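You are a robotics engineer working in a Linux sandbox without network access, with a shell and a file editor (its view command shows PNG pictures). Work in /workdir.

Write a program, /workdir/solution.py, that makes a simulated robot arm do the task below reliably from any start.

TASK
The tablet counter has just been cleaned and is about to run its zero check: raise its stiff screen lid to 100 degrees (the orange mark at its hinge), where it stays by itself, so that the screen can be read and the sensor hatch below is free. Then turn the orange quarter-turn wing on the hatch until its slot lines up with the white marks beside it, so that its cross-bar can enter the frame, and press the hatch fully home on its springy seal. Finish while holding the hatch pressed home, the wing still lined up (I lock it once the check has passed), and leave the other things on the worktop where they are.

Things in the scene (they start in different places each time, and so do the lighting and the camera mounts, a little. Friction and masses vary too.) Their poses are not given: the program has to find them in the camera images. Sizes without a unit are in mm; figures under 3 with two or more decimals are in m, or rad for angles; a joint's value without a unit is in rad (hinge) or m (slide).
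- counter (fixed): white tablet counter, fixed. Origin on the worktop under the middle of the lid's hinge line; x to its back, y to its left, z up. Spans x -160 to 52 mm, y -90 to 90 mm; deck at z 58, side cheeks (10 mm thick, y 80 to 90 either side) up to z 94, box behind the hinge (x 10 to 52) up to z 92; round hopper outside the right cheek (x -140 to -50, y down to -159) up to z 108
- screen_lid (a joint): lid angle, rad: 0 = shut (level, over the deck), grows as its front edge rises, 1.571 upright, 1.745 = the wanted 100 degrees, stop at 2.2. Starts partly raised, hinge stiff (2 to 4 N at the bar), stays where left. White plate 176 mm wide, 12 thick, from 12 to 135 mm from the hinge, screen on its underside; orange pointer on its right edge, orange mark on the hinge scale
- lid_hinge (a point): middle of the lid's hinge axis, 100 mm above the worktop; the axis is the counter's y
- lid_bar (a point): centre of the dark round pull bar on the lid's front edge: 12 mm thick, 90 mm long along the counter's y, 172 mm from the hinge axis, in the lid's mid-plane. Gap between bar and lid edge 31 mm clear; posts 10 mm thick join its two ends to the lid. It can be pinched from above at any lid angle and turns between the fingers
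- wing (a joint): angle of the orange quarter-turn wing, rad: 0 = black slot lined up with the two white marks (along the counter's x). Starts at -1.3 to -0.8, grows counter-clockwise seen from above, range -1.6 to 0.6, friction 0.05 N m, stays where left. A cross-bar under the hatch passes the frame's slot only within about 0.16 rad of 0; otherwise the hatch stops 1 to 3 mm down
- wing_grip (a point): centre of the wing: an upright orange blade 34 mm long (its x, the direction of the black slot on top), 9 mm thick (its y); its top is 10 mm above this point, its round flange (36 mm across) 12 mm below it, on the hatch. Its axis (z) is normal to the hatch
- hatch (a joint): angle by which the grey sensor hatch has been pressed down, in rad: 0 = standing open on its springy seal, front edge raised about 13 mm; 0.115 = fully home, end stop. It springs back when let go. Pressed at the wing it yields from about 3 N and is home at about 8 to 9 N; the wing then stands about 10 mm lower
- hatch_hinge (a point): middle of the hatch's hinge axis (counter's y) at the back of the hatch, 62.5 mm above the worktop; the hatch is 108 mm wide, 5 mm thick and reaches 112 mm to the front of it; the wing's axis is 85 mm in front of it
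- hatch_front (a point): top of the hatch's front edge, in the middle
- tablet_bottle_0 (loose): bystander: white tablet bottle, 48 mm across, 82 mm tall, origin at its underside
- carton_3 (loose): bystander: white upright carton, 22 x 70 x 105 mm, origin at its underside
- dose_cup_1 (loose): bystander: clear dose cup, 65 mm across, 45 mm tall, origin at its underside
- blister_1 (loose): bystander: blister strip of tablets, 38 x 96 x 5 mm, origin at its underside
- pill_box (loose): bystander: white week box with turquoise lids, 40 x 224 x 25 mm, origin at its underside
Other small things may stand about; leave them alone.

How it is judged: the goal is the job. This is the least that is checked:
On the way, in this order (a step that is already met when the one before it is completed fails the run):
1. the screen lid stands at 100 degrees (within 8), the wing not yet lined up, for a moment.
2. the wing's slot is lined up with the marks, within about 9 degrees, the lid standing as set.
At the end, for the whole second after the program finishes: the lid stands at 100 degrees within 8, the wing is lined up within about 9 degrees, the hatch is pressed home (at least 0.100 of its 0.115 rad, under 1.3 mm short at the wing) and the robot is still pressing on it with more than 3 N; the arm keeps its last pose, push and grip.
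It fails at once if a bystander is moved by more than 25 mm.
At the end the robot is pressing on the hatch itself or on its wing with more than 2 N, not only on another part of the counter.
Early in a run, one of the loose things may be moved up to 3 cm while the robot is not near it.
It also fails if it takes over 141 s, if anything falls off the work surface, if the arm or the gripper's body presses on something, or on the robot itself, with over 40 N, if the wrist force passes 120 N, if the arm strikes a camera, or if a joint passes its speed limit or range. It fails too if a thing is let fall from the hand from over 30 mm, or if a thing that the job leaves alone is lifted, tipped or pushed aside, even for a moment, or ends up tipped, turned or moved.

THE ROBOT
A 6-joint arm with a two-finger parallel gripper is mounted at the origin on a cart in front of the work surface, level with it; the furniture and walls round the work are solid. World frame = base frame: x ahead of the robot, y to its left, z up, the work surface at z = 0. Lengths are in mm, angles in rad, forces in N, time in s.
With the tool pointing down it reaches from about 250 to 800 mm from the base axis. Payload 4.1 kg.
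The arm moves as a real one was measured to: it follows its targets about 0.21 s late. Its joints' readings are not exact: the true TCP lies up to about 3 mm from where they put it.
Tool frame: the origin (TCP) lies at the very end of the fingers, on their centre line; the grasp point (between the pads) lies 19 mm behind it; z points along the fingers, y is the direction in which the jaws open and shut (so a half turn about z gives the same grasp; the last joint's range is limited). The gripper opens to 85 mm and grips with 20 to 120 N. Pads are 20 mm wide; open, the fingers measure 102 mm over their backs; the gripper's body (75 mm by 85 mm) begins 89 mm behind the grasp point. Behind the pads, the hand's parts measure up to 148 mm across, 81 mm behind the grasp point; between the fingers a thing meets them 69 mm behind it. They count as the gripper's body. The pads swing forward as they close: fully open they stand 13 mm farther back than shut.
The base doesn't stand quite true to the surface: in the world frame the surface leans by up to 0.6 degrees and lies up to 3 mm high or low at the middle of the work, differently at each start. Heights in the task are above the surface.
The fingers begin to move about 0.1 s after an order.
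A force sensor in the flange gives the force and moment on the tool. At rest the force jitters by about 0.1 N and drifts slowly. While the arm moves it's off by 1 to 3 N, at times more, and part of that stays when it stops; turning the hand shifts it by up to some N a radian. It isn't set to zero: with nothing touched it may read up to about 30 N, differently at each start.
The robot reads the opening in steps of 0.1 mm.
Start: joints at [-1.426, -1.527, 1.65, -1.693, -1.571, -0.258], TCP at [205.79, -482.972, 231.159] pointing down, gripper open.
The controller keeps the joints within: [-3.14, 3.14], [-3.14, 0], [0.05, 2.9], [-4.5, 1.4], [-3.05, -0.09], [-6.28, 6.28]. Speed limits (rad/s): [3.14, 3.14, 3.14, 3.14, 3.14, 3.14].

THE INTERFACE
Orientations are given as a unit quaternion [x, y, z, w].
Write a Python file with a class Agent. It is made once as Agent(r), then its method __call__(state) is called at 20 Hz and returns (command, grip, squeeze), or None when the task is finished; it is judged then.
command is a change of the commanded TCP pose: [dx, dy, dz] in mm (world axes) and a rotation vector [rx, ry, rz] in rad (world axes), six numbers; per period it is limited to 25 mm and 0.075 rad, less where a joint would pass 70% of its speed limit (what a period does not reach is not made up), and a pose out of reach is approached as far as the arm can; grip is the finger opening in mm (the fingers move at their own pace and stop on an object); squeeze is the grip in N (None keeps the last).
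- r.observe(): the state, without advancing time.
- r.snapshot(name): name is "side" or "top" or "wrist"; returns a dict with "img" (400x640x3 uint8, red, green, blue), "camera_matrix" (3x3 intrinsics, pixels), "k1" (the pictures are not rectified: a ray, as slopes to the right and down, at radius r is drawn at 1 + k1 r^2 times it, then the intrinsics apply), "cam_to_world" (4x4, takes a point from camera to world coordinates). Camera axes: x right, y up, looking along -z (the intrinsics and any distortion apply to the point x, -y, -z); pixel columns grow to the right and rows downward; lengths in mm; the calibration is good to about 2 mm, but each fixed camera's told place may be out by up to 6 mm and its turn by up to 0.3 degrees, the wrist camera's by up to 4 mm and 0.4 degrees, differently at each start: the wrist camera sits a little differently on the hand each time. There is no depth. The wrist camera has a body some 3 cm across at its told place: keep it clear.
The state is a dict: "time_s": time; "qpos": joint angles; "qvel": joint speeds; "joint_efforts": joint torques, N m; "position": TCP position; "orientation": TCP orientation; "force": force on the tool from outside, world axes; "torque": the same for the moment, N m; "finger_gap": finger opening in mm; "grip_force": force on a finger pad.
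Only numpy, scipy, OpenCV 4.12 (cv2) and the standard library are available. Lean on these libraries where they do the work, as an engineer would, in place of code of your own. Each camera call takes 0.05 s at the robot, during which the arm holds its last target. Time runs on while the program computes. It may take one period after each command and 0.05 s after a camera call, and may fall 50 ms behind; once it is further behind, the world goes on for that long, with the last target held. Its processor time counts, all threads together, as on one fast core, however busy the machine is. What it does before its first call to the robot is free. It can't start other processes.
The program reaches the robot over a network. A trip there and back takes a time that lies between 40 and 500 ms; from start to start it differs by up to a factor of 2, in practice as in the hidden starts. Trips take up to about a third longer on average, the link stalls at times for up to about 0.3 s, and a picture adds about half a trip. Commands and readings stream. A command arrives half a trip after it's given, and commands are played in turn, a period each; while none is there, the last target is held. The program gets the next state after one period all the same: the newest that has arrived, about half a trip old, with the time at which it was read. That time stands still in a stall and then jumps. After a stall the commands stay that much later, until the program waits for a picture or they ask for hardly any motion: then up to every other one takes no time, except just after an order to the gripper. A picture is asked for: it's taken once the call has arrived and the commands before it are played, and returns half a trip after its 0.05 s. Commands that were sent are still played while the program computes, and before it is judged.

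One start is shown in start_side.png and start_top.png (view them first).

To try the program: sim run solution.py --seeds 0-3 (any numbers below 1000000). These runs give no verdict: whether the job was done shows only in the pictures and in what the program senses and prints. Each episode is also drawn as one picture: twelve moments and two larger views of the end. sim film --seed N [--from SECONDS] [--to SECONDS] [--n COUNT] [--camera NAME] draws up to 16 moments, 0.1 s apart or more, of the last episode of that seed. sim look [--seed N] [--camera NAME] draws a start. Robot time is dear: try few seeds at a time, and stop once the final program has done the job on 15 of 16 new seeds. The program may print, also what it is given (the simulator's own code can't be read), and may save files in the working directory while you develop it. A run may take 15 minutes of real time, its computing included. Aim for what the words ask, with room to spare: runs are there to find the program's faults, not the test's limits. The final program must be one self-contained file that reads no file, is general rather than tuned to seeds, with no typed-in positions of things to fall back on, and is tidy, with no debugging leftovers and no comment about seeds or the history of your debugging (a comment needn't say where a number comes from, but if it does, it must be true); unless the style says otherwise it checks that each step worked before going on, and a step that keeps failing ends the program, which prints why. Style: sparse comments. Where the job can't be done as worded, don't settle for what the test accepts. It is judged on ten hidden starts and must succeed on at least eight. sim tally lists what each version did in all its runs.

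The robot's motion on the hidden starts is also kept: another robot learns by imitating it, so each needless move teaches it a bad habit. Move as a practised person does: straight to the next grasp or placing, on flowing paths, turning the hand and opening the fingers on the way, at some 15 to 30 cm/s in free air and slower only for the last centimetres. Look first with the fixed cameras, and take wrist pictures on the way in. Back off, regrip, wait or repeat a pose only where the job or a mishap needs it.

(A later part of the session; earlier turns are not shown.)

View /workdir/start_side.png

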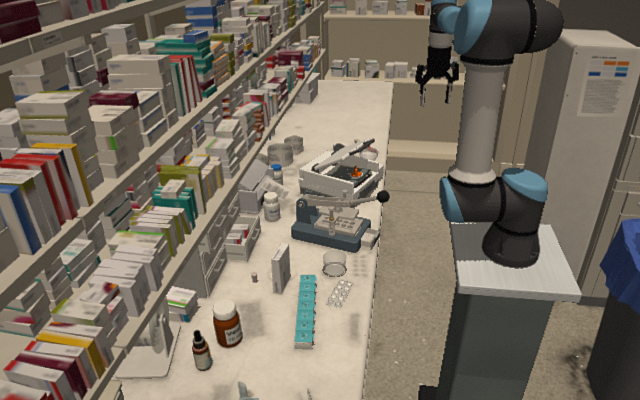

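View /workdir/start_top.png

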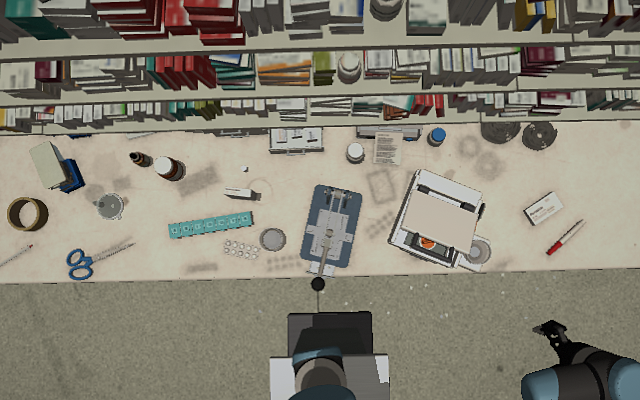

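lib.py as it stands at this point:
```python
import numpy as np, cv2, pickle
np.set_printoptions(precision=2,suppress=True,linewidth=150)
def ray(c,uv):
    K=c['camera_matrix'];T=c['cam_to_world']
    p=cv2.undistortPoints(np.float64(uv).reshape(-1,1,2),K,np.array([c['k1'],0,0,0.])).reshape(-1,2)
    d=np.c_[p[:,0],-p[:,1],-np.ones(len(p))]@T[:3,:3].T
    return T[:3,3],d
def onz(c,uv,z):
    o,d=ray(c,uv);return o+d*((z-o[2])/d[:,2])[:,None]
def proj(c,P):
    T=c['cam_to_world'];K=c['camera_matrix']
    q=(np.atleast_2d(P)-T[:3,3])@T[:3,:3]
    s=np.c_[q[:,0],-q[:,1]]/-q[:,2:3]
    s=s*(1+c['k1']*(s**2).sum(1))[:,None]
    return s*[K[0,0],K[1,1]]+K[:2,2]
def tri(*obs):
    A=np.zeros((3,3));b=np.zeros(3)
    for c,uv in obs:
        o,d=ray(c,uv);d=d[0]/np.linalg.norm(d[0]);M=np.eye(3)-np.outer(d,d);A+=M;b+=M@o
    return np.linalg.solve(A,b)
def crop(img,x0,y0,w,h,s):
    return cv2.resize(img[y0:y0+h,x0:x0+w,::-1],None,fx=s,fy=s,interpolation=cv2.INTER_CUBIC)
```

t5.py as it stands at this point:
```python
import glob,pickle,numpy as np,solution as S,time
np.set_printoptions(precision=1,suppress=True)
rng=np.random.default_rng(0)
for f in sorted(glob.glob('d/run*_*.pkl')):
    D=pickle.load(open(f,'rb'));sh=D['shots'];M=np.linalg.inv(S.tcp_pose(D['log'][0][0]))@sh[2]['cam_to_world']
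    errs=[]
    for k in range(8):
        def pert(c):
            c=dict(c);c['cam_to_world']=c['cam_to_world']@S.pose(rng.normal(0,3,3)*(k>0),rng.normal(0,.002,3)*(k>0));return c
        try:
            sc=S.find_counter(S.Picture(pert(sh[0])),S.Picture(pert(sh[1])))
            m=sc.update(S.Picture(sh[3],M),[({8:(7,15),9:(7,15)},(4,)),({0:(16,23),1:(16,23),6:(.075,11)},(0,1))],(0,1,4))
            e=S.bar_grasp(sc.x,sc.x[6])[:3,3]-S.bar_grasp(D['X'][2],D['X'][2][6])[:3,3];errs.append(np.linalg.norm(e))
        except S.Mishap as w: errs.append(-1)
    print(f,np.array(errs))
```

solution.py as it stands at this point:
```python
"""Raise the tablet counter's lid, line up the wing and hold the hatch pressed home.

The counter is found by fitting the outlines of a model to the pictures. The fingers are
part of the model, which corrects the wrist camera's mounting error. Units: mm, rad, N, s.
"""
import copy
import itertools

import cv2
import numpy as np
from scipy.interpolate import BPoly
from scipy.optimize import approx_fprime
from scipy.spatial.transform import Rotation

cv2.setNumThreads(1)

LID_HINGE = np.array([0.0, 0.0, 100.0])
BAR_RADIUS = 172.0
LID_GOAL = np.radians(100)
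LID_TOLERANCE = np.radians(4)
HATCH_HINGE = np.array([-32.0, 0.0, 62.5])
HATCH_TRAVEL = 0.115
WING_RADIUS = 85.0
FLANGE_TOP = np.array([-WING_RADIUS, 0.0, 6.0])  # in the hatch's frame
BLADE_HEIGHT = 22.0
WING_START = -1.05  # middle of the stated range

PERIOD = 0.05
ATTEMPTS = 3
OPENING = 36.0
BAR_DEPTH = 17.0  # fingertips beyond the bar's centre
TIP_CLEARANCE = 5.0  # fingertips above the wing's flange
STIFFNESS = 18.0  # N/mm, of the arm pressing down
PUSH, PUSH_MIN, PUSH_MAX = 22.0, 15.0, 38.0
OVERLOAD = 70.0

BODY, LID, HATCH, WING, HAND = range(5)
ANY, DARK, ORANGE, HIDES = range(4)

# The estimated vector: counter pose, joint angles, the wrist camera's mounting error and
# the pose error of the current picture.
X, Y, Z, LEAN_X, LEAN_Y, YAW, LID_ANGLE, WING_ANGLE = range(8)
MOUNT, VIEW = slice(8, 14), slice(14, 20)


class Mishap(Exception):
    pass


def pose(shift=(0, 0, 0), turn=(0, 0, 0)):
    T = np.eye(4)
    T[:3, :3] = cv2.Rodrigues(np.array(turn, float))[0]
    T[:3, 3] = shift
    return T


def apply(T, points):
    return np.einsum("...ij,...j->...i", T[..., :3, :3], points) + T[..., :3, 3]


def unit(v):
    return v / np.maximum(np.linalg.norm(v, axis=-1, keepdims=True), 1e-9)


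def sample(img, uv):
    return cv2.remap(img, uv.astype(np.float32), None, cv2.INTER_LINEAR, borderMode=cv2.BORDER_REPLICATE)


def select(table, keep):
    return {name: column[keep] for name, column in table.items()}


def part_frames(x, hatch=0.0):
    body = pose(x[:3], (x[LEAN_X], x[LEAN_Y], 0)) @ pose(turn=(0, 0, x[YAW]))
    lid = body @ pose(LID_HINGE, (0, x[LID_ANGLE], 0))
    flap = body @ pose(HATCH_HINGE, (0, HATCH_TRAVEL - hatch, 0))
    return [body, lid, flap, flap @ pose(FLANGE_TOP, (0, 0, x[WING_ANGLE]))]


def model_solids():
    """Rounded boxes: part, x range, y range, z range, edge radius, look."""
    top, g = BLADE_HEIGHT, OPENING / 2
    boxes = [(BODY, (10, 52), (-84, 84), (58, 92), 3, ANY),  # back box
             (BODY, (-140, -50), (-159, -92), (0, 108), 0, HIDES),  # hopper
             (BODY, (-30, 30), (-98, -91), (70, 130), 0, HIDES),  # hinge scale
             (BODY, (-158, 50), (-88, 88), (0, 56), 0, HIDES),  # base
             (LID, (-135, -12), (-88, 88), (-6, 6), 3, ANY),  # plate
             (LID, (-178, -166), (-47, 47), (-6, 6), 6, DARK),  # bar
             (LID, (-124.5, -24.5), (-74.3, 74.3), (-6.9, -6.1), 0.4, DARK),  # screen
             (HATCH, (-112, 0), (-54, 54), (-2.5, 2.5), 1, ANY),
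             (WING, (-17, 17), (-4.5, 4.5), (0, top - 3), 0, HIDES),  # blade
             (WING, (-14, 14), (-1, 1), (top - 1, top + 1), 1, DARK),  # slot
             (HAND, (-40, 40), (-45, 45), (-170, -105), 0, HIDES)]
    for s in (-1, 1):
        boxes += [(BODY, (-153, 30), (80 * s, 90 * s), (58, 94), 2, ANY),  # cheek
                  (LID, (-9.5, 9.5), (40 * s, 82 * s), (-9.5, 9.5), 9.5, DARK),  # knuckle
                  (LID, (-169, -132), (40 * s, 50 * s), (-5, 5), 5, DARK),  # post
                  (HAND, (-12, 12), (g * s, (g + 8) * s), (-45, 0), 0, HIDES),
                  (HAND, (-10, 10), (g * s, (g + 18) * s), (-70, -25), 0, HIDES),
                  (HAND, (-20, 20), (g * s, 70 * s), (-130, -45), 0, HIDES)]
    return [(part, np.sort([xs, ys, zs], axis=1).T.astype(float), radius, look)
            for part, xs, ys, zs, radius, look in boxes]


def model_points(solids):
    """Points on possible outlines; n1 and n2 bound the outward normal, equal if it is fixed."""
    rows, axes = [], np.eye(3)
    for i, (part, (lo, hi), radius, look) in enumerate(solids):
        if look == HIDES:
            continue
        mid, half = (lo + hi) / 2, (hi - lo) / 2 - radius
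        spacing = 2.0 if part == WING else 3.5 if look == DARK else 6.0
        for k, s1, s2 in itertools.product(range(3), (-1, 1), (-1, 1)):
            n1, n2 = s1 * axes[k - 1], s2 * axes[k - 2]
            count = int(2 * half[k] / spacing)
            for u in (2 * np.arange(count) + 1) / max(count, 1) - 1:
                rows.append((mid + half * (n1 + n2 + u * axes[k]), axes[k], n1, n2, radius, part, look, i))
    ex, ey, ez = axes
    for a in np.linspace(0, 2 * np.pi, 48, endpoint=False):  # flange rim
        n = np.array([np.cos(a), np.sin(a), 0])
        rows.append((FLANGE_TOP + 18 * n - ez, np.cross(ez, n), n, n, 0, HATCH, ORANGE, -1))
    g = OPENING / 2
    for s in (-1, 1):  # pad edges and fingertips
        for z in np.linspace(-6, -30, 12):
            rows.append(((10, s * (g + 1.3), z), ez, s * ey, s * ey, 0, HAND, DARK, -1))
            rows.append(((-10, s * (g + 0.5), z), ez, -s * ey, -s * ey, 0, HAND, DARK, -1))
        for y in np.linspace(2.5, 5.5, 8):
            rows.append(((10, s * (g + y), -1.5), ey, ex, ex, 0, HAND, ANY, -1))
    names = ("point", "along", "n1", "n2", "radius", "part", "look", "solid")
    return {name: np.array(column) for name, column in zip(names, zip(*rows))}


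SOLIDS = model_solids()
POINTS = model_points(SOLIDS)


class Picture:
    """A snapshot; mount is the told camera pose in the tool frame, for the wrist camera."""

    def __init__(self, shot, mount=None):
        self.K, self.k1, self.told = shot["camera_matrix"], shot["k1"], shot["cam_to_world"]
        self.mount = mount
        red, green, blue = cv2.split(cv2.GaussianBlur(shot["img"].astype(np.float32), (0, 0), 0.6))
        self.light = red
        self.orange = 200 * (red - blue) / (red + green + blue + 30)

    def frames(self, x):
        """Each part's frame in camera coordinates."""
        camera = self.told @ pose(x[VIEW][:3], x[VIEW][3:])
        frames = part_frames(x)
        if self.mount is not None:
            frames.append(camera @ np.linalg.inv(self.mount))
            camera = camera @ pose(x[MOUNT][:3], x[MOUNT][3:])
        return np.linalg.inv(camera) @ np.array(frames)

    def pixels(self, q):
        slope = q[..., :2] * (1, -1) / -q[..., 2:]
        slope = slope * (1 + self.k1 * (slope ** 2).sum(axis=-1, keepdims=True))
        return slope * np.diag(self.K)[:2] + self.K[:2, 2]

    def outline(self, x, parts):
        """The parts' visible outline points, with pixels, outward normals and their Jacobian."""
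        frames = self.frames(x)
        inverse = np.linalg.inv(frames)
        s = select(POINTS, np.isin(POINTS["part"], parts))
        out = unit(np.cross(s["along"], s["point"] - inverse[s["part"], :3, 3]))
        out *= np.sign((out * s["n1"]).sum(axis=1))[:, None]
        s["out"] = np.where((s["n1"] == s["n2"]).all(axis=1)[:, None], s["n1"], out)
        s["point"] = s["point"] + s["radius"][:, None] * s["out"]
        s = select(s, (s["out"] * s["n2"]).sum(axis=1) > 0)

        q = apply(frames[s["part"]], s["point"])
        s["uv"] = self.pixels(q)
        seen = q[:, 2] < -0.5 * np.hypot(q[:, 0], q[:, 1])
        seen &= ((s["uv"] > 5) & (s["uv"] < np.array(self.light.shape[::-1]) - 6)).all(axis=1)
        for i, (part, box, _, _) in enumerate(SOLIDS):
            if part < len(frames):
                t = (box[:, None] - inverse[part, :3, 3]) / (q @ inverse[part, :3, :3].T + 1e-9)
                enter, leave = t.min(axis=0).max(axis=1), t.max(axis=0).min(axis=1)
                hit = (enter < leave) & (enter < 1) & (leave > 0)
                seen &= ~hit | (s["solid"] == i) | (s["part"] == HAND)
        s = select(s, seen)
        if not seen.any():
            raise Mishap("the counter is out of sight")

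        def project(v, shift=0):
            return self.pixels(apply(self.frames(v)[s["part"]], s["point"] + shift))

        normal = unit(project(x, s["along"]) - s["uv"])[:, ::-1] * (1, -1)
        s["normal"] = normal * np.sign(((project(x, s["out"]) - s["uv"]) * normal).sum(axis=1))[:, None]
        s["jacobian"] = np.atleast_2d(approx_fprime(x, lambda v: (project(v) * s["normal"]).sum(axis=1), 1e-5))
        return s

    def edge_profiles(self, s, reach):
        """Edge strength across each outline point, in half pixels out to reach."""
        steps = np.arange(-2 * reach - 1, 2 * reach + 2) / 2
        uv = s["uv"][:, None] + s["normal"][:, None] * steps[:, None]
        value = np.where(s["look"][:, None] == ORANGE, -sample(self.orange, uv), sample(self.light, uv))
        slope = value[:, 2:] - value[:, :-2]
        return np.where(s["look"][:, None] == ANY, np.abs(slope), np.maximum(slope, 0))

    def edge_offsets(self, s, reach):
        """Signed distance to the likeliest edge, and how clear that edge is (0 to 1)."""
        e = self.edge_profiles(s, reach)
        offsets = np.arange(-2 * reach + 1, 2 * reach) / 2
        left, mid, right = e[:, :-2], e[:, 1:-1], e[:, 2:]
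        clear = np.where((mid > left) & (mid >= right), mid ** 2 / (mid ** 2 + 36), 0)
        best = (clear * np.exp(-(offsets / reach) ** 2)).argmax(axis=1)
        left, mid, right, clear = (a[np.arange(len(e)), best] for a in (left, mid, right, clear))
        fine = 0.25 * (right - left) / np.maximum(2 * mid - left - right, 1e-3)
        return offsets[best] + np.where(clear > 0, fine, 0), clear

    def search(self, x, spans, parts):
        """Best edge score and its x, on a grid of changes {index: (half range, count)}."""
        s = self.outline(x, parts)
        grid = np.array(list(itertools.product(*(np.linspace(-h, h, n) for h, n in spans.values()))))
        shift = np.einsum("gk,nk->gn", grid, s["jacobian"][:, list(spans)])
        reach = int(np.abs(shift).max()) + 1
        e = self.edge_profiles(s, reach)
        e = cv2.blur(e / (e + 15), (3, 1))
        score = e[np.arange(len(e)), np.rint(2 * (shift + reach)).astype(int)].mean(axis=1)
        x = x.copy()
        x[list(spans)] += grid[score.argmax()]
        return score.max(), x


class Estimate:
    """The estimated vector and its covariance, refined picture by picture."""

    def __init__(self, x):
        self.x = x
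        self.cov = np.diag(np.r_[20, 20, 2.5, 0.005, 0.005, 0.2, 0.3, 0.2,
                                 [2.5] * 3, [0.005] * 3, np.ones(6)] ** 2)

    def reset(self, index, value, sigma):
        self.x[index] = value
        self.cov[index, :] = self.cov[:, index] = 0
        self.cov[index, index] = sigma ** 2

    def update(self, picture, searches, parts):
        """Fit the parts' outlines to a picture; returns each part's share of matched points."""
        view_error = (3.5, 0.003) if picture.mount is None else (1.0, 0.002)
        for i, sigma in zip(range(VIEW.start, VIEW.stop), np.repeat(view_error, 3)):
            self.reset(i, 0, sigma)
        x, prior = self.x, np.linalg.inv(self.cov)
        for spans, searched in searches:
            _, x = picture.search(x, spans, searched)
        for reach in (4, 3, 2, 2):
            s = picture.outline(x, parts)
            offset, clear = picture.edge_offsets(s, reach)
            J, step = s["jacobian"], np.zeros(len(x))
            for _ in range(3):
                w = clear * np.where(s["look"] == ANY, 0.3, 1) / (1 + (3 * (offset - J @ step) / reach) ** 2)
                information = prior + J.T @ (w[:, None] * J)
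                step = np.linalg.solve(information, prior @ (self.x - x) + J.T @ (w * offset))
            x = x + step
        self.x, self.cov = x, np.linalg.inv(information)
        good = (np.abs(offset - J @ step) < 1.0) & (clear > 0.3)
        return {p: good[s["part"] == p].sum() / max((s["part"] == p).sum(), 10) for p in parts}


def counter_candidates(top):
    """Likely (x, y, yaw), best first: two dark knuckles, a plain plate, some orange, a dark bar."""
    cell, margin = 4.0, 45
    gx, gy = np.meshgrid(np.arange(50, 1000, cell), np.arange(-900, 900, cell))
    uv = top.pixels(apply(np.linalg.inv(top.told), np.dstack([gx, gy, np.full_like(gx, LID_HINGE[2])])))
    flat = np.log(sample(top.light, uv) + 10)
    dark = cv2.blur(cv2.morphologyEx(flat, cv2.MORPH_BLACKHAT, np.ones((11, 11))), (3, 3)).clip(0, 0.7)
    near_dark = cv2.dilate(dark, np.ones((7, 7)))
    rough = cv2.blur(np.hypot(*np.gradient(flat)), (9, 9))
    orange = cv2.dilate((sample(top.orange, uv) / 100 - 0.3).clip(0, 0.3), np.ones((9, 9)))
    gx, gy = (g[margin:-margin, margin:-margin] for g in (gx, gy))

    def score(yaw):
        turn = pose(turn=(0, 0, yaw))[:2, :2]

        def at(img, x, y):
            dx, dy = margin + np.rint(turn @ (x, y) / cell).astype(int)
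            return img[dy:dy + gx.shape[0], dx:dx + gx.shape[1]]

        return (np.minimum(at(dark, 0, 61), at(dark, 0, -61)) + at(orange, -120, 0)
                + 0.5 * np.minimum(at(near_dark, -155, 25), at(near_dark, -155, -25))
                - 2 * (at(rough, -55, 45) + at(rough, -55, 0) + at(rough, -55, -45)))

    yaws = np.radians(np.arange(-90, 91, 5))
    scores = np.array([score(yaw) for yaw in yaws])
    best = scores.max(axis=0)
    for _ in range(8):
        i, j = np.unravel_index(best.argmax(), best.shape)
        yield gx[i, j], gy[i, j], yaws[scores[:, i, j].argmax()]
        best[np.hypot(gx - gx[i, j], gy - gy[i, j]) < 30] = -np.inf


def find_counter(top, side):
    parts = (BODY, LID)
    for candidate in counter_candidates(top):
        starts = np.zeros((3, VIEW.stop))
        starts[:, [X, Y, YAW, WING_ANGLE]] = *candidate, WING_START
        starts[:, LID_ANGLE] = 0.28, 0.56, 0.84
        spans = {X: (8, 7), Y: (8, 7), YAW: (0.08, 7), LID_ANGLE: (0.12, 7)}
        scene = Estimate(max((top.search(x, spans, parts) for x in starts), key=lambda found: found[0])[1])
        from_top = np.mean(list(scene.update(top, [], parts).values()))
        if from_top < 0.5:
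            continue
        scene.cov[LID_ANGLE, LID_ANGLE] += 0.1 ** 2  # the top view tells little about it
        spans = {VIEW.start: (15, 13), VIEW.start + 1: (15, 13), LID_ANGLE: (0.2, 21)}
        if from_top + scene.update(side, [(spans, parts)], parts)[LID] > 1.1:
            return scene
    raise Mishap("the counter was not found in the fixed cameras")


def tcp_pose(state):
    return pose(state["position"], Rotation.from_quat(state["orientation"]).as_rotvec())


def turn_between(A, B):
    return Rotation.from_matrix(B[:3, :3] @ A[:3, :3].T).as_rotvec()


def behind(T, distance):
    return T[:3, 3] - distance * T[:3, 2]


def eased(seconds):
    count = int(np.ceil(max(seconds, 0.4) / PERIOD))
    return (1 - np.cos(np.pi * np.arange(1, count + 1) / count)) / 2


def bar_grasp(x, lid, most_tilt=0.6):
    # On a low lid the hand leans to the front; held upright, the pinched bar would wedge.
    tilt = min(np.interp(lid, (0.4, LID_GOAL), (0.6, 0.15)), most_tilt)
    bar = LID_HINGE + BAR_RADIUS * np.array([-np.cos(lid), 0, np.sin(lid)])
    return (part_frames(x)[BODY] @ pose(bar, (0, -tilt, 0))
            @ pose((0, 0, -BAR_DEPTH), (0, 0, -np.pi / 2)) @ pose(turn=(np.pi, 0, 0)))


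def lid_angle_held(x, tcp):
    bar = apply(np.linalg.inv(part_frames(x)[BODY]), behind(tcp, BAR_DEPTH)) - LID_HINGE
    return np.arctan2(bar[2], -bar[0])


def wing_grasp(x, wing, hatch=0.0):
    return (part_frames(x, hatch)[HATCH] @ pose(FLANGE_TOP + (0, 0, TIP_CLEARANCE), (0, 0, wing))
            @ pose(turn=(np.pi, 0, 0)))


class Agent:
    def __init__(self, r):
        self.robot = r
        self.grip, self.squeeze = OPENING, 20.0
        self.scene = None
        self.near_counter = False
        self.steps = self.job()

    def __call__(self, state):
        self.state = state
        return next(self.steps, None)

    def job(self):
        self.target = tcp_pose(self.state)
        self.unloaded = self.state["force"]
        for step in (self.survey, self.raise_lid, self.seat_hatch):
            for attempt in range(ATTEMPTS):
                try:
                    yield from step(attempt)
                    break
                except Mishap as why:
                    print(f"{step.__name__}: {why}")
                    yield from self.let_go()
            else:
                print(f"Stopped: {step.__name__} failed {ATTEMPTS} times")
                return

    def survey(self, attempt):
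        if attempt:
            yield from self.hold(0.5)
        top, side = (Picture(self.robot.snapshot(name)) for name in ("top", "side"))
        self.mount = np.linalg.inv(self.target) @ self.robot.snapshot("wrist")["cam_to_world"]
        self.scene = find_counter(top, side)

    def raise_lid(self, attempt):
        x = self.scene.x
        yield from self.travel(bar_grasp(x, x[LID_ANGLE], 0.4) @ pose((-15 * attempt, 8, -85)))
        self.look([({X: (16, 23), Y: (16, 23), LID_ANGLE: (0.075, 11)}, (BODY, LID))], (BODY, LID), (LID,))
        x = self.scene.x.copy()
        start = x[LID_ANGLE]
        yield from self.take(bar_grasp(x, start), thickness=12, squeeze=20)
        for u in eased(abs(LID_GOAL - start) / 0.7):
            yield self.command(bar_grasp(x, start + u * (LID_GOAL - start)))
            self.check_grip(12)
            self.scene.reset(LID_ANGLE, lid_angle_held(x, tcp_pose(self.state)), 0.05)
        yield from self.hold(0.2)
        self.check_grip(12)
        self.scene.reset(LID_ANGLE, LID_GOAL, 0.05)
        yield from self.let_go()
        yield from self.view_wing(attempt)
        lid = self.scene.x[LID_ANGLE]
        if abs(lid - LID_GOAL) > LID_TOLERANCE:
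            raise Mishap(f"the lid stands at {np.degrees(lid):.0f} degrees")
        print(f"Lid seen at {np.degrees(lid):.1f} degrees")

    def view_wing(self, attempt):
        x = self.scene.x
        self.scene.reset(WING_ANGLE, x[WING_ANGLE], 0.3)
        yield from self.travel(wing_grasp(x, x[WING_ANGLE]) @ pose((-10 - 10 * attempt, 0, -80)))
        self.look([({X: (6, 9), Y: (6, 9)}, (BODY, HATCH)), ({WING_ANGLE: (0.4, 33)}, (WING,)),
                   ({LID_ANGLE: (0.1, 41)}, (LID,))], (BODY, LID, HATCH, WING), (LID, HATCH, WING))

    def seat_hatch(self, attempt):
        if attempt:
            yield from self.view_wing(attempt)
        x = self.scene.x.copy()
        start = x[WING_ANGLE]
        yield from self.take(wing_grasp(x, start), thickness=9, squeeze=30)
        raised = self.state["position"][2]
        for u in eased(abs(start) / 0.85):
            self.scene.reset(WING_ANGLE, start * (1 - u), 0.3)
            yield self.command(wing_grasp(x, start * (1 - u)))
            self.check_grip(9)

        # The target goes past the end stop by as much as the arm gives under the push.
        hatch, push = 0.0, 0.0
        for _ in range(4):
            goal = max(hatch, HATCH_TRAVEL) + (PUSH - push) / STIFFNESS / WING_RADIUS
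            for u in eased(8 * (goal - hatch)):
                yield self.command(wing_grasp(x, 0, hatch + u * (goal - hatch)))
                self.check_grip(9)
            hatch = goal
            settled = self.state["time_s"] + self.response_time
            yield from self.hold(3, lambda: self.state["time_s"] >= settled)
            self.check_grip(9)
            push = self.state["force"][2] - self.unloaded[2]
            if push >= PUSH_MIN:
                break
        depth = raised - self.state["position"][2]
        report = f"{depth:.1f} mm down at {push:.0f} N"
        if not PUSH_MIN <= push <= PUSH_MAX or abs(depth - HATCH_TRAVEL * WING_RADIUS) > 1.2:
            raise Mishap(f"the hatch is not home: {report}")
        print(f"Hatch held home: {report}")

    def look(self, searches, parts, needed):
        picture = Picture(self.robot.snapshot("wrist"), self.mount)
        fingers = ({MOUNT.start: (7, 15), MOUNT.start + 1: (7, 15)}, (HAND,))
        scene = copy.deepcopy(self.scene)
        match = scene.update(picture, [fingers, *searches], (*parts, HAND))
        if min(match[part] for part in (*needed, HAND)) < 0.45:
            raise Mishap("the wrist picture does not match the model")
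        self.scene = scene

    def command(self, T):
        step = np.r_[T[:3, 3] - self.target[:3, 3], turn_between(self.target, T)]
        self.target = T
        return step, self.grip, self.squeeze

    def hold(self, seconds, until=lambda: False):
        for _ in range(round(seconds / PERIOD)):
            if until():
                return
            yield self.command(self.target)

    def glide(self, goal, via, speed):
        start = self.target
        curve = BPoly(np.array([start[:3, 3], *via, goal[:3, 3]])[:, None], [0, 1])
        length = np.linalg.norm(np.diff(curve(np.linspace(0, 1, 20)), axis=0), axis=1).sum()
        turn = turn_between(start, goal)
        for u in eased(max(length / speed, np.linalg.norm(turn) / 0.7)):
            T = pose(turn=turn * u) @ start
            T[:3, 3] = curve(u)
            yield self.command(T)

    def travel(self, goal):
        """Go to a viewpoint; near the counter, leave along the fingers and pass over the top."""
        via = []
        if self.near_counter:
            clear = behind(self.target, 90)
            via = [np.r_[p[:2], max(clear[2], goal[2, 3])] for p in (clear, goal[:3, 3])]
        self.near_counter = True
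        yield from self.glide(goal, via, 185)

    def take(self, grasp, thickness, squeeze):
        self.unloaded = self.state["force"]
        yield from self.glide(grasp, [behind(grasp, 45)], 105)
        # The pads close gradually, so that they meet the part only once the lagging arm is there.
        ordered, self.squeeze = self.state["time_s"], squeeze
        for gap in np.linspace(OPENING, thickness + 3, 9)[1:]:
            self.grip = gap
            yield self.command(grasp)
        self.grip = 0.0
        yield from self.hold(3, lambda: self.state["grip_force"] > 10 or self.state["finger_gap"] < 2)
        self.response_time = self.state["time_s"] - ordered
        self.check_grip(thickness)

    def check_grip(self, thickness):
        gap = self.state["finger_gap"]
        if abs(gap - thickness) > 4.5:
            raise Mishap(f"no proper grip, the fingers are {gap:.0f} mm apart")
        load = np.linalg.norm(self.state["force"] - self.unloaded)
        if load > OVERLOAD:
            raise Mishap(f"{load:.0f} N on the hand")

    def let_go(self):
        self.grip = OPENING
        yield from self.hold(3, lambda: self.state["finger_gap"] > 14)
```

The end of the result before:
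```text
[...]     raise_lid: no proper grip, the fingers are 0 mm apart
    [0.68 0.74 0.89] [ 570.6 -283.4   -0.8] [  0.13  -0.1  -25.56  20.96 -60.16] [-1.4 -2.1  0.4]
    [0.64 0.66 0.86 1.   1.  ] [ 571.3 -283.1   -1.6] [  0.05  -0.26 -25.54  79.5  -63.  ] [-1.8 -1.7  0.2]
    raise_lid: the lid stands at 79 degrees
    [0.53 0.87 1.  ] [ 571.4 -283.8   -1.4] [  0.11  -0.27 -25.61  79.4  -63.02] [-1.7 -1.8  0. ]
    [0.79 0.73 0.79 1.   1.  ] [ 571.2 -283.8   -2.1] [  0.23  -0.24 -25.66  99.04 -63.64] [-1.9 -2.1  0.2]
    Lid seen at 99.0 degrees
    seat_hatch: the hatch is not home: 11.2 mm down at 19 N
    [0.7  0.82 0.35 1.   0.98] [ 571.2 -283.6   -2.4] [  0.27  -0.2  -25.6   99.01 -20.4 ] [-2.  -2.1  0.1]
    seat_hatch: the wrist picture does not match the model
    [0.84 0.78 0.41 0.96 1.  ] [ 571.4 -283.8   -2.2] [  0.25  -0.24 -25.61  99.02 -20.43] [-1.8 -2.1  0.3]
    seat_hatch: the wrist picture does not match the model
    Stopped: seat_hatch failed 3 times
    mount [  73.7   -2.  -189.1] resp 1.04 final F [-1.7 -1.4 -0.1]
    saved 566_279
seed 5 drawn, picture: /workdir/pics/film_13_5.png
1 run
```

```bash
cd /workdir; cat > t6.py <<'E'
import glob,pickle,numpy as np,solution as S,cv2
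from lib import crop
np.set_printoptions(precision=2,suppress=True,linewidth=200)
rng=np.random.default_rng(0);ims=[]
for f in ('d/run561_343.pkl','d/run548_260.pkl','d/run573_301.pkl'):
    D=pickle.load(open(f,'rb'));sh=D['shots'];M=np.linalg.inv(S.tcp_pose(D['log'][0][0]))@sh[2]['cam_to_world'];done=0
    for k in range(12):
        def pert(c):
            c=dict(c);c['cam_to_world']=c['cam_to_world']@S.pose(rng.normal(0,3,3),rng.normal(0,.002,3));return c
        sc=S.find_counter(S.Picture(pert(sh[0])),S.Picture(pert(sh[1])));x0=sc.x.copy();P=S.Picture(sh[3],M)
        m=sc.update(P,[({8:(7,15),9:(7,15)},(4,)),({0:(16,23),1:(16,23),6:(.075,11)},(0,1))],(0,1,4))
        e=S.bar_grasp(sc.x,sc.x[6])[:3,3]-S.bar_grasp(D['X'][2],D['X'][2][6])[:3,3]
        d=lambda x:np.r_[(x-D['X'][2])[:3],np.degrees((x-D['X'][2])[5:7])]
        print(f,d(x0),d(sc.x),e,np.array(list(m.values())))
        if np.linalg.norm(e)>6 and not done:
            done=1;o=P.outline(sc.x,(0,1));im=crop(sh[3]['img'],100,20,300,300,2).copy()
            for u in o['uv']: cv2.circle(im,tuple(int(a) for a in (u-[100,20]+.5)*2),1,(0,0,255),-1)
            ims.append(im)
cv2.imwrite('m.png',np.hstack(ims))
E
python3 t6.py
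```

View /workdir/m.png

```text
d/run561_343.pkl [-4.05  1.01 -1.77 -0.26  0.37] [-0.49 -0.13  0.14  0.02  0.04] [-0.42 -0.21  0.28] [0.71 0.69 0.98]
d/run561_343.pkl [-4.67  7.43 -0.38 -0.23  0.45] [-0.83  0.66  0.97  0.06  0.12] [-0.75  0.39  1.31] [0.72 0.68 0.98]
d/run561_343.pkl [-8.39  0.82 -2.15 -0.21  4.61] [ 0.25 -0.89 -0.59 -0.02  4.43] [ 5.86 -4.18 10.49] [0.65 0.48 0.98]
d/run561_343.pkl [ 1.5   0.44 -1.63 -0.1   0.4 ] [0.16 0.02 0.06 0.08 0.06] [ 0.14 -0.16  0.2 ] [0.7  0.68 0.98]
d/run561_343.pkl [-5.66 -2.12 -2.36 -0.33  4.4 ] [-10.34   2.86   3.54  -0.25   3.42] [-6.24  0.62 11.93] [0.52 0.38 0.8 ]
d/run561_343.pkl [-6.79  4.29 -1.84 -0.28  0.5 ] [-0.93  0.29  0.16  0.02  0.15] [-0.79  0.1   0.55] [0.69 0.69 1.  ]
d/run561_343.pkl [-13.56  -3.26  -2.56  -0.13   5.73] [-4.28 -0.96  0.87  0.06  5.2 ] [ 2.36 -5.05 13.88] [0.45 0.52 0.98]
d/run561_343.pkl [ 2.81  3.08 -1.39 -0.16  0.44] [0.27 0.23 0.04 0.05 0.08] [0.3  0.08 0.24] [0.7  0.69 0.98]
d/run561_343.pkl [-5.56  7.1  -2.11 -0.04  0.42] [-0.37  0.79 -0.11  0.17  0.09] [-0.53  0.29  0.12] [0.7  0.69 0.98]
d/run561_343.pkl [-0.85  9.31 -1.19 -0.19  0.35] [ 0.21  0.59 -0.02  0.07  0.01] [ 0.15  0.49 -0.01] [0.7  0.7  0.98]
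d/run561_343.pkl [-2.1   4.98 -0.52  0.32  0.43] [0.32 1.84 1.01 0.46 0.12] [-0.64  0.09  1.25] [0.65 0.69 0.98]
d/run561_343.pkl [ 2.21  5.26 -2.05 -0.26  4.43] [-9.22  3.64  3.04 -0.25  3.45] [-5.17  1.34 11.46] [0.48 0.32 0.84]
d/run548_260.pkl [-4.48  4.87 -1.78 -0.52  0.08] [ 0.19 -0.32 -0.38 -0.07 -0.06] [ 0.17 -0.18 -0.53] [0.72 0.71 1.  ]
d/run548_260.pkl [-7.69  8.05 -1.43 -0.66  0.1 ] [-0.17 -0.18 -0.16 -0.14 -0.02] [-0.15  0.22 -0.26] [0.7  0.71 1.  ]
d/run548_260.pkl [-5.42  2.71 -1.12 -0.3   0.15] [-0.49 -0.17  0.38  0.08  0.05] [-0.46 -0.41  0.54] [0.74 0.72 1.  ]
d/run548_260.pkl [-7.84  5.03 -0.88 -0.4   0.16] [-0.76  0.02  0.58  0.04  0.06] [-0.7  -0.19  0.78] [0.74 0.72 1.  ]
d/run548_260.pkl [-3.11  0.49 -1.64 -0.49  0.22] [-0.26 -0.69 -0.03 -0.07  0.07] [-0.12 -0.55  0.17] [0.72 0.71 1.  ]
d/run548_260.pkl [-6.31  1.37 -0.47 -0.36  0.28] [-1.1  -0.23  0.97  0.04  0.17] [-0.91 -0.45  1.47] [0.74 0.72 1.  ]
d/run548_260.pkl [ 1.05  5.04 -0.7  -0.72  0.13] [ 0.53 -0.66  0.04 -0.24 -0.05] [ 0.68  0.06 -0.05] [0.71 0.72 1.  ]
d/run548_260.pkl [-10.38  11.49  -2.14  -0.47   0.28] [-0.9   0.58 -0.33  0.02  0.12] [-0.74  0.5   0.03] [0.73 0.7  1.  ]
d/run548_260.pkl [-4.43  5.72 -0.82 -0.41  0.3 ] [-0.59  0.14  0.46  0.01  0.13] [-0.45 -0.02  0.83] [0.73 0.72 1.  ]
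d/run548_260.pkl [-4.29  0.56 -0.78 -0.38  0.22] [-0.63 -0.37  0.68  0.01  0.1 ] [-0.51 -0.54  0.99] [0.74 0.72 1.  ]
d/run548_260.pkl [-8.08  2.87 -1.65 -0.59  0.18] [-0.79 -0.52  0.12 -0.09  0.08] [-0.6  -0.32  0.38] [0.73 0.71 1.  ]
d/run548_260.pkl [-4.71  7.43 -1.73 -0.61  0.23] [ 3.99 -1.11 -1.5  -0.3   0.42] [ 4.79 -0.56 -0.23] [0.63 0.35 1.  ]
d/run573_301.pkl [-0.3   8.74 -1.71 -0.21  0.24] [-0.46  0.38  0.18  0.03  0.1 ] [-0.32  0.27  0.49] [0.78 0.75 0.97]
d/run573_301.pkl [-4.3   3.74 -2.02 -0.22  0.13] [-0.66 -0.23  0.21  0.01  0.03] [-0.62 -0.22  0.29] [0.76 0.72 0.95]
d/run573_301.pkl [-2.37 -1.35 -1.88 -0.2   0.35] [ 3.51 -2.98 -1.75 -0.08  0.55] [ 4.11 -3.39 -0.32] [0.79 0.52 0.94]
d/run573_301.pkl [-1.82  2.62 -2.49 -0.23  0.17] [ 2.75 -1.93 -1.76 -0.08  0.29] [ 3.07 -2.1  -1.03] [0.79 0.55 0.95]
d/run573_301.pkl [-5.81  2.94 -2.25 -0.15  0.23] [-1.1  -0.    0.34  0.06  0.12] [-1.   -0.21  0.68] [0.75 0.72 0.97]
d/run573_301.pkl [ 4.45  0.33 -2.31 -0.43 -0.08] [ 6.57 -4.79 -3.47 -0.32  0.22] [ 7.31 -4.41 -2.77] [0.73 0.41 0.94]
d/run573_301.pkl [ 3.56  7.05 -1.67 -0.25 -0.03] [ 5.13 -2.96 -2.63 -0.11  0.18] [ 5.52 -2.92 -2.08] [0.78 0.5  0.94]
d/run573_301.pkl [ 0.95  6.45 -2.25 -0.25  0.13] [ 4.35 -2.69 -2.67 -0.09  0.31] [ 4.88 -2.79 -1.77] [0.79 0.51 0.95]
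d/run573_301.pkl [-2.25  5.58 -2.47 -0.25  0.25] [-0.43  0.02 -0.16 -0.    0.12] [-0.37 -0.02  0.07] [0.75 0.73 0.97]
d/run573_301.pkl [ 0.1  -2.06 -1.09 -0.12  0.44] [-1.24  0.14  1.41  0.06  0.31] [-1.02 -0.28  2.21] [0.77 0.75 0.95]
d/run573_301.pkl [ 3.56  5.52 -1.56 -0.51  0.15] [ 0.23 -0.48 -0.09 -0.18  0.03] [ 0.42 -0.03 -0.09] [0.77 0.75 0.97]
d/run573_301.pkl [ 2.66 13.99 -1.35 -0.16  0.16] [ 4.76 -1.84 -2.36 -0.02  0.35] [ 5.22 -2.24 -1.35] [0.79 0.51 0.94]
```

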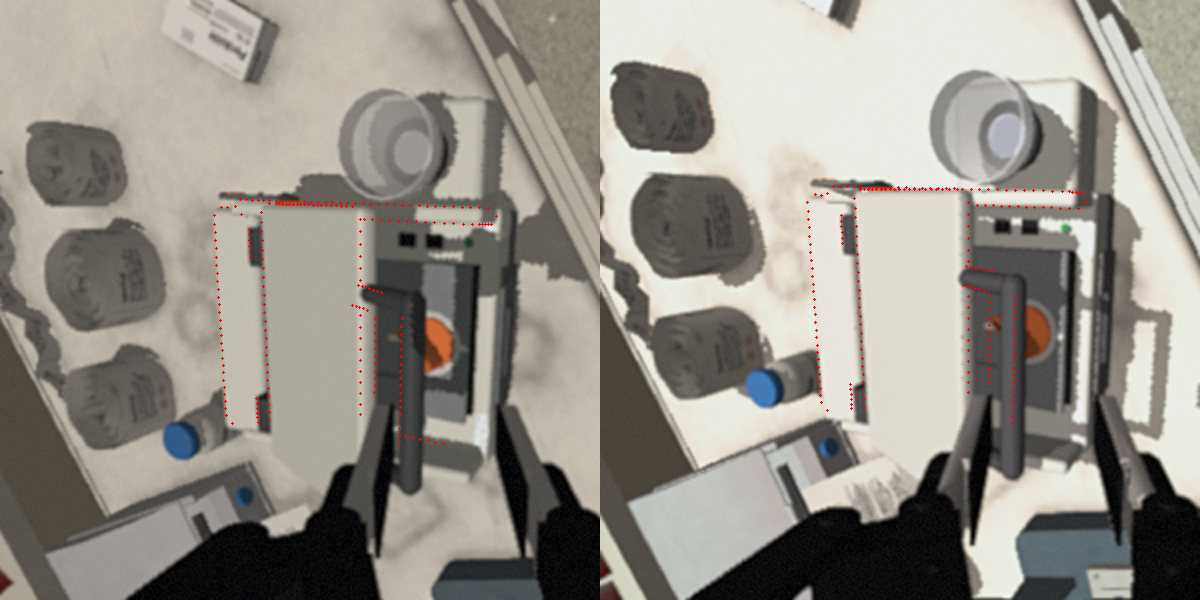

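```bash
cd /workdir; python3 - <<'E'
s=open('solution.py').read()
a=s.index("    def search(");b=s.index("class Estimate")
s=s[:a]+'''    def search(self, x, spans, parts):
        """Yield (edge score, x), best first, from a grid of changes {index: (half range, count)}."""
        s = self.outline(x, parts)
        grid = np.array(list(itertools.product(*(np.linspace(-h, h, n) for h, n in spans.values()))))
        shift = np.einsum("gk,nk->gn", grid, s["jacobian"][:, list(spans)]).astype(np.float32)
        reach = int(np.abs(shift).max()) + 1
        e = self.edge_profiles(s, reach)
        e = cv2.blur(cv2.dilate(e / (e + 15), np.ones((1, 3))), (3, 1))
        score = e[np.arange(len(e)), np.rint(2 * (shift + reach)).astype(int)].mean(axis=1)
        while score.max() >= 0:
            best, moved = score.argmax(), x.copy()
            moved[list(spans)] += grid[best]
            yield score[best], moved
            score[np.abs(shift - shift[best]).max(axis=1) < 3.5] = -1


'''+s[b:]
a=s.index("        x, prior = self.x, np.linalg.inv");b=s.index("def counter_candidates")
s=s[:a]+'''        starts = [self.x]
        for spans, searched in searches:
            peaks = picture.search(next(iter(starts)), spans, searched)
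            starts = (x for _, x in itertools.islice(peaks, 5))
        fits = []
        for x in starts:
            fits.append(self.refine(picture, x, parts))
            if min(fits[-1][0].values()) > 0.65:
                break
        match, self.x, self.cov = max(fits, key=lambda fit: sum(fit[0].values()) + fit[0][LID])
        return match

    def refine(self, picture, x, parts):
        prior = np.linalg.inv(self.cov)
        for reach in (4, 3, 2, 2):
            s = picture.outline(x, parts)
            offset, clear = picture.edge_offsets(s, reach)
            J, step = s["jacobian"], np.zeros(len(x))
            for _ in range(3):
                w = clear * np.where(s["look"] == ANY, 0.3, 1) / (1 + (3 * (offset - J @ step) / reach) ** 2)
                information = prior + J.T @ (w[:, None] * J)
                step = np.linalg.solve(information, prior @ (self.x - x) + J.T @ (w * offset))
            x = x + step
        good = (np.abs(offset - J @ step) < 1.0) & (clear > 0.3)
        match = {p: good[s["part"] == p].sum() / max((s["part"] == p).sum(), 10) for p in parts}
        return match, x, np.linalg.inv(information)


'''+s[b:]
s=s.replace("scene = Estimate(max((top.search(x, spans, parts) for x in starts), key=lambda found: found[0])[1])","_, x = max((next(top.search(x, spans, parts)) for x in starts), key=lambda found: found[0])\n        scene = Estimate(x)")
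s=s.replace('''        self.look([({X: (16, 23), Y: (16, 23), LID_ANGLE: (0.075, 11)}, (BODY, LID))], (BODY, LID), (LID,))
''','''        self.scene.reset(LID_ANGLE, x[LID_ANGLE], 0.05)
        parts = (BODY, LID, HATCH)
        self.look([({X: (16, 21), Y: (16, 21), LID_ANGLE: (0.12, 17)}, parts)], parts, (LID,))
''')
s=s.replace("(*needed, HAND)) < 0.45","(*needed, HAND)) < 0.55")
s=s.replace('''            self.check_grip(9)

        # The target''','''            self.check_grip(9)

        # With the pads flat on the blade, the wing's angle is the hand's.
        def lined_up():
            return np.linalg.norm(turn_between(tcp_pose(self.state), self.target)) < 0.08

        yield from self.hold(3, lined_up)
        if not lined_up() or self.state["finger_gap"] > pinched + 1:
            raise Mishap("the wing has not turned with the hand")

        # The target''')
s=s.replace('''raised = self.state["position"][2]''','''raised, pinched = self.state["position"][2], self.state["finger_gap"]''')
open('solution.py','w').write(s)
E
cat > t5.py <<'E'
import glob,pickle,numpy as np,solution as S,time
from solution import *
np.set_printoptions(precision=1,suppress=True,linewidth=200)
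rng=np.random.default_rng(1)
for f in sorted(glob.glob('d/run*_*.pkl')):
    D=pickle.load(open(f,'rb'));sh=D['shots'];M=np.linalg.inv(S.tcp_pose(D['log'][0][0]))@sh[2]['cam_to_world']
    errs=[];e2=[];ms=[];T=[];le=[]
    for k in range(20):
        def pert(c):
            c=dict(c);c['cam_to_world']=c['cam_to_world']@S.pose(rng.normal(0,3,3)*(k>0),rng.normal(0,.002,3)*(k>0));return c
        try:
            t0=time.time();sc=S.find_counter(S.Picture(pert(sh[0])),S.Picture(pert(sh[1])));t1=time.time();le.append(np.degrees(sc.x[6]-D['X'][2][6]))
            sc.reset(6,sc.x[6],.05);fg=({8:(7,15),9:(7,15)},(4,))
            m=sc.update(S.Picture(sh[3],M),[fg,({0:(16,21),1:(16,21),6:(.12,17)},(0,1,2))],(0,1,2,4));t2=time.time()
            e=S.bar_grasp(sc.x,sc.x[6])[:3,3]-S.bar_grasp(D['X'][2],D['X'][2][6])[:3,3];errs.append(np.linalg.norm(e))
            sc.reset(6,LID_GOAL,.05);sc.reset(7,-1.05,.3)
            m2=sc.update(S.Picture(sh[4],M),[fg,({X: (6, 9), Y: (6, 9)}, (BODY, HATCH)), ({WING_ANGLE: (0.4, 33)}, (WING,)),({LID_ANGLE: (0.1, 41)}, (LID,))],(0,1,2,3,4))
            e2.append(np.linalg.norm(wing_grasp(sc.x,0)[:3,3]-wing_grasp(D['X'][3],0)[:3,3])+abs(sc.x[7]-D['X'][3][7])*17);ms.append([*m.values(),*m2.values()]);T.append([t1-t0,t2-t1,time.time()-t2])
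        except S.Mishap as w: errs.append(-1)
    print(f,np.array(errs),'wing',round(max(e2),1),'lid',np.abs(le).max().round(1),(np.min(ms,0)*100).astype(int),(np.mean(T,0)*1000).astype(int))
E
OPENBLAS_NUM_THREADS=1 python3 t5.py
```

```text
d/run525_352.pkl [1.1 2.  0.7 0.9 0.9 0.9 1.1 1.4 0.8 1.1 1.1 0.9 1.1 1.8 1.7 2.2 0.8 1.7 1.1 0.6] wing 0.7 lid 0.3 [ 68  73  79  98  79  79  90 100 100] [293  91  80]
d/run533_320.pkl [3.7 3.4 3.1 3.  3.1 3.2 3.5 2.5 3.6 3.8 4.2 2.9 3.2 3.  2.7 3.2 4.2 4.1 3.6 2.3] wing 1.7 lid 1.2 [ 50  64  97  95  84  67  78 100 100] [306 288  85]
d/run536_327.pkl [0.6 0.4 1.3 0.7 0.3 0.4 0.3 0.5 0.5 0.7 1.4 0.1 1.6 0.4 0.9 1.  0.2 0.5 0.8 1.8] wing 0.7 lid 1.1 [ 63  67 100  95  72  80  75 100  98] [291  98  83]
d/run540_337.pkl [1.1 1.1 1.  1.  1.5 1.1 0.7 1.4 1.4 1.2 2.1 0.9 1.7 0.8 1.5 1.4 1.1 1.7 1.1 0.2] wing 0.8 lid 0.3 [ 72  68  89  96  75  70  89 100 100] [196 109  97]
d/run540_353.pkl [1.8 2.2 1.7 2.8 2.6 1.5 2.4 2.1 2.1 1.7 1.4 2.  1.1 1.5 1.5 1.7 1.5 3.  3.2 2.1] wing 1.2 lid 1.0 [ 48  64  93 100  79  72  91 100 100] [317 308  91]
d/run548_260.pkl [1.9 2.1 1.9 1.5 1.8 1.6 1.4 1.8 2.5 2.  1.3 1.2 2.4 1.7 1.2 1.3 1.8 2.  2.3 2.5] wing 0.9 lid 0.4 [ 70  65  82 100  94  69  91 100  96] [269 101  85]
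d/run561_343.pkl [0.4 0.6 0.7 0.4 0.8 1.5 0.3 0.5 0.4 0.2 0.6 0.6 0.5 0.5 1.2 0.3 1.1 0.3 0.7 0.3] wing 0.9 lid 0.6 [ 68  68  88  98  73  74  88 100 100] [192  99  86]
d/run573_301.pkl [0.7 0.9 1.9 1.2 0.5 1.2 0.6 0.6 0.5 0.8 0.3 1.5 0.4 1.1 1.2 0.9 0.6 0.8 0.8 1.2] wing 1.1 lid 0.3 [ 69  69  98  95  94  76  86 100 100] [334 135  89]
```

```bash
cd /workdir; cat > t7.py <<'E'
import glob,pickle,numpy as np,solution as S
from solution import *
np.set_printoptions(precision=2,suppress=True,linewidth=200)
names='hatch_dx hatch_dz flange_dx flange_dz flange_r slot_dx slot_dz plate_front plate_back plate_w box_back knuckle_r bar_r cheek_front hatch_front hatch_w'.split()
G=len(names);runs=[]
for f in sorted(glob.glob('d/run*_*.pkl')):
    D=pickle.load(open(f,'rb'));sh=D['shots'];M=np.linalg.inv(S.tcp_pose(D['log'][0][0]))@sh[2]['cam_to_world']
    for v in (3,4):
        P=Picture(sh[v],M);x=D['X'][v-1].copy()
        if v==3: x[7]=D['X'][3][7]
        s=P.outline(x,(0,1,2,4) if v==3 else (0,1,2,3,4));e,c=P.edge_offsets(s,3);T=P.frames(x)[s['part']]
        def d(vec,m): return ((P.pixels(apply(T,s['point']+vec*.1))-s['uv'])*s['normal']).sum(1)*10*m
        ex,ey,ez=np.eye(3);w=x[7];wx=np.array([np.cos(w),-np.sin(w),0])
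        H=s['part']==2;W=s['part']==3;Fl=s['look']==ORANGE;so=s['solid'];o=s['out'];p=s['point'];ay=abs(s['along'][:,1])>.9
        Jg=np.c_[d(ex,H)+d(wx,W),d(ez,H|W),d(ex,Fl),d(ez,Fl),d(o,Fl),d(wx,W),d(ez,W),d(o,(so==4)&ay&(p[:,0]<-100)),d(o,(so==4)&ay&(p[:,0]>-100)),d(o,(so==4)&~ay),d(o,(so==0)&(p[:,0]>40)),d(o,(so==12)|(so==18)),d(o,so==5),d(o,((so==11)|(so==17))&(p[:,0]<-150)),d(o,(so==7)&ay&(p[:,0]<-100)),d(o,(so==7)&~ay)]
        runs.append((s['jacobian'],Jg,e,c*np.where(s['look']==ANY,.5,1)))
sig=np.r_[20,20,3,.006,.006,.2,.3,.2,[2.5]*3,[.005]*3,[.01]*3,[1e-4]*3]
g=np.zeros(G);loc=[np.zeros(20) for _ in runs]
for it in range(15):
    A=np.diag(1/np.r_[3,.5,.3,2,1,.3,1,1,1,.3,1,1,.5,3,1,.3]**2)*5;b=np.zeros(G);K=[]
    for (J,Jg,e,c),l in zip(runs,loc):
        w=c/(1+((e-J@l-Jg@g)/.7)**2);Hl=np.linalg.inv(np.diag(sig**-2.)+J.T@(w[:,None]*J));B=J.T@(w[:,None]*Jg);bl=J.T@(w*e)
        A+=Jg.T@(w[:,None]*Jg)-B.T@Hl@B;b+=Jg.T@(w*e)-B.T@Hl@bl;K.append((Hl,B,bl))
    g=np.linalg.solve(A,b);loc=[Hl@(bl-B@g) for Hl,B,bl in K]
for n,v,sd in zip(names,g,np.sqrt(np.diag(np.linalg.inv(A)))): print(n,round(v,2),round(sd,2))
E
python3 t7.py
```

```text
hatch_dx 0.05 0.13
hatch_dz 0.16 0.19
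flange_dx -0.1 0.1
flange_dz -0.02 0.34
flange_r -0.61 0.06
slot_dx -0.06 0.1
slot_dz 0.0 0.44
plate_front -0.21 0.07
plate_back -0.51 0.1
plate_w -0.22 0.07
box_back -0.49 0.25
knuckle_r -0.17 0.11
bar_r -0.05 0.06
cheek_front -0.22 0.21
hatch_front -0.25 0.16
hatch_w -0.12 0.08
```

```bash
cd /workdir; sed -i 's/FLANGE_TOP + 18 \* n/FLANGE_TOP + 17.4 * n/; s/(LID, (-135, -12), (-88, 88)/(LID, (-134.8, -12.5), (-87.8, 87.8)/' solution.py
cat > t8.py <<'E'
import glob,pickle,numpy as np,solution as S,cv2
from solution import *
from lib import crop
np.set_printoptions(precision=1,suppress=True,linewidth=200);ims=[]
for f in sorted(glob.glob('d/run*_*.pkl')):
    D=pickle.load(open(f,'rb'));sh=D['shots'];M=np.linalg.inv(S.tcp_pose(D['log'][0][0]))@sh[2]['cam_to_world'];out=[]
    for parts in ((0,1,4),(0,1,2,4)):
        sc=S.find_counter(S.Picture(sh[0]),S.Picture(sh[1]));sc.reset(6,sc.x[6],.05);fg=({8:(7,15),9:(7,15)},(4,));P=S.Picture(sh[3],M)
        m=sc.update(P,[fg,({0:(16,21),1:(16,21),6:(.12,17)},(0,1,2))],parts)
        G=bar_grasp(D['X'][2],D['X'][2][6]);out+=[apply(np.linalg.inv(G),bar_grasp(sc.x,sc.x[6])[:3,3]),np.degrees(sc.x[6]).round(1),round(m[1],2)]
    print(f,*out)
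    if '533' in f or '540_353' in f:
        o=P.outline(sc.x,(0,1,2));im=crop(sh[3]['img'],190,80,180,200,5).copy()
        for u in o['uv']: cv2.circle(im,tuple(int(a) for a in (u-[190,80]+.5)*5),2,(0,0,255),-1)
        ims.append(im)
cv2.imwrite('m.png',np.hstack(ims))
E
python3 t8.py
```

View /workdir/m.png

```text
d/run525_352.pkl [ 0.1 -0.1 -0.6] 20.7 0.77 [-0.2  0.2  1. ] 20.4 0.76
d/run533_320.pkl [-0.5  0.3  2.5] 26.1 0.7 [-0.6  0.3  2.5] 26.2 0.65
d/run536_327.pkl [-0.2  0.1  1.5] 23.7 0.74 [ 0.1 -0.   0.2] 24.0 0.75
d/run540_337.pkl [-0.2  0.2  2. ] 26.3 0.77 [-0.  -0.   0.3] 26.7 0.74
d/run540_353.pkl [-0.2  0.1  1.4] 25.2 0.71 [-0.1  0.1  0.9] 25.4 0.68
d/run548_260.pkl [0.1 0.  0.1] 24.3 0.67 [-0.2  0.   0.6] 24.1 0.67
d/run561_343.pkl [-0.2 -0.   1.5] 28.6 0.68 [ 0.1 -0.2 -0.7] 29.0 0.69
d/run573_301.pkl [-0.1  0.1  0.9] 27.5 0.7 [ 0.  -0.1 -0.6] 27.6 0.72
```

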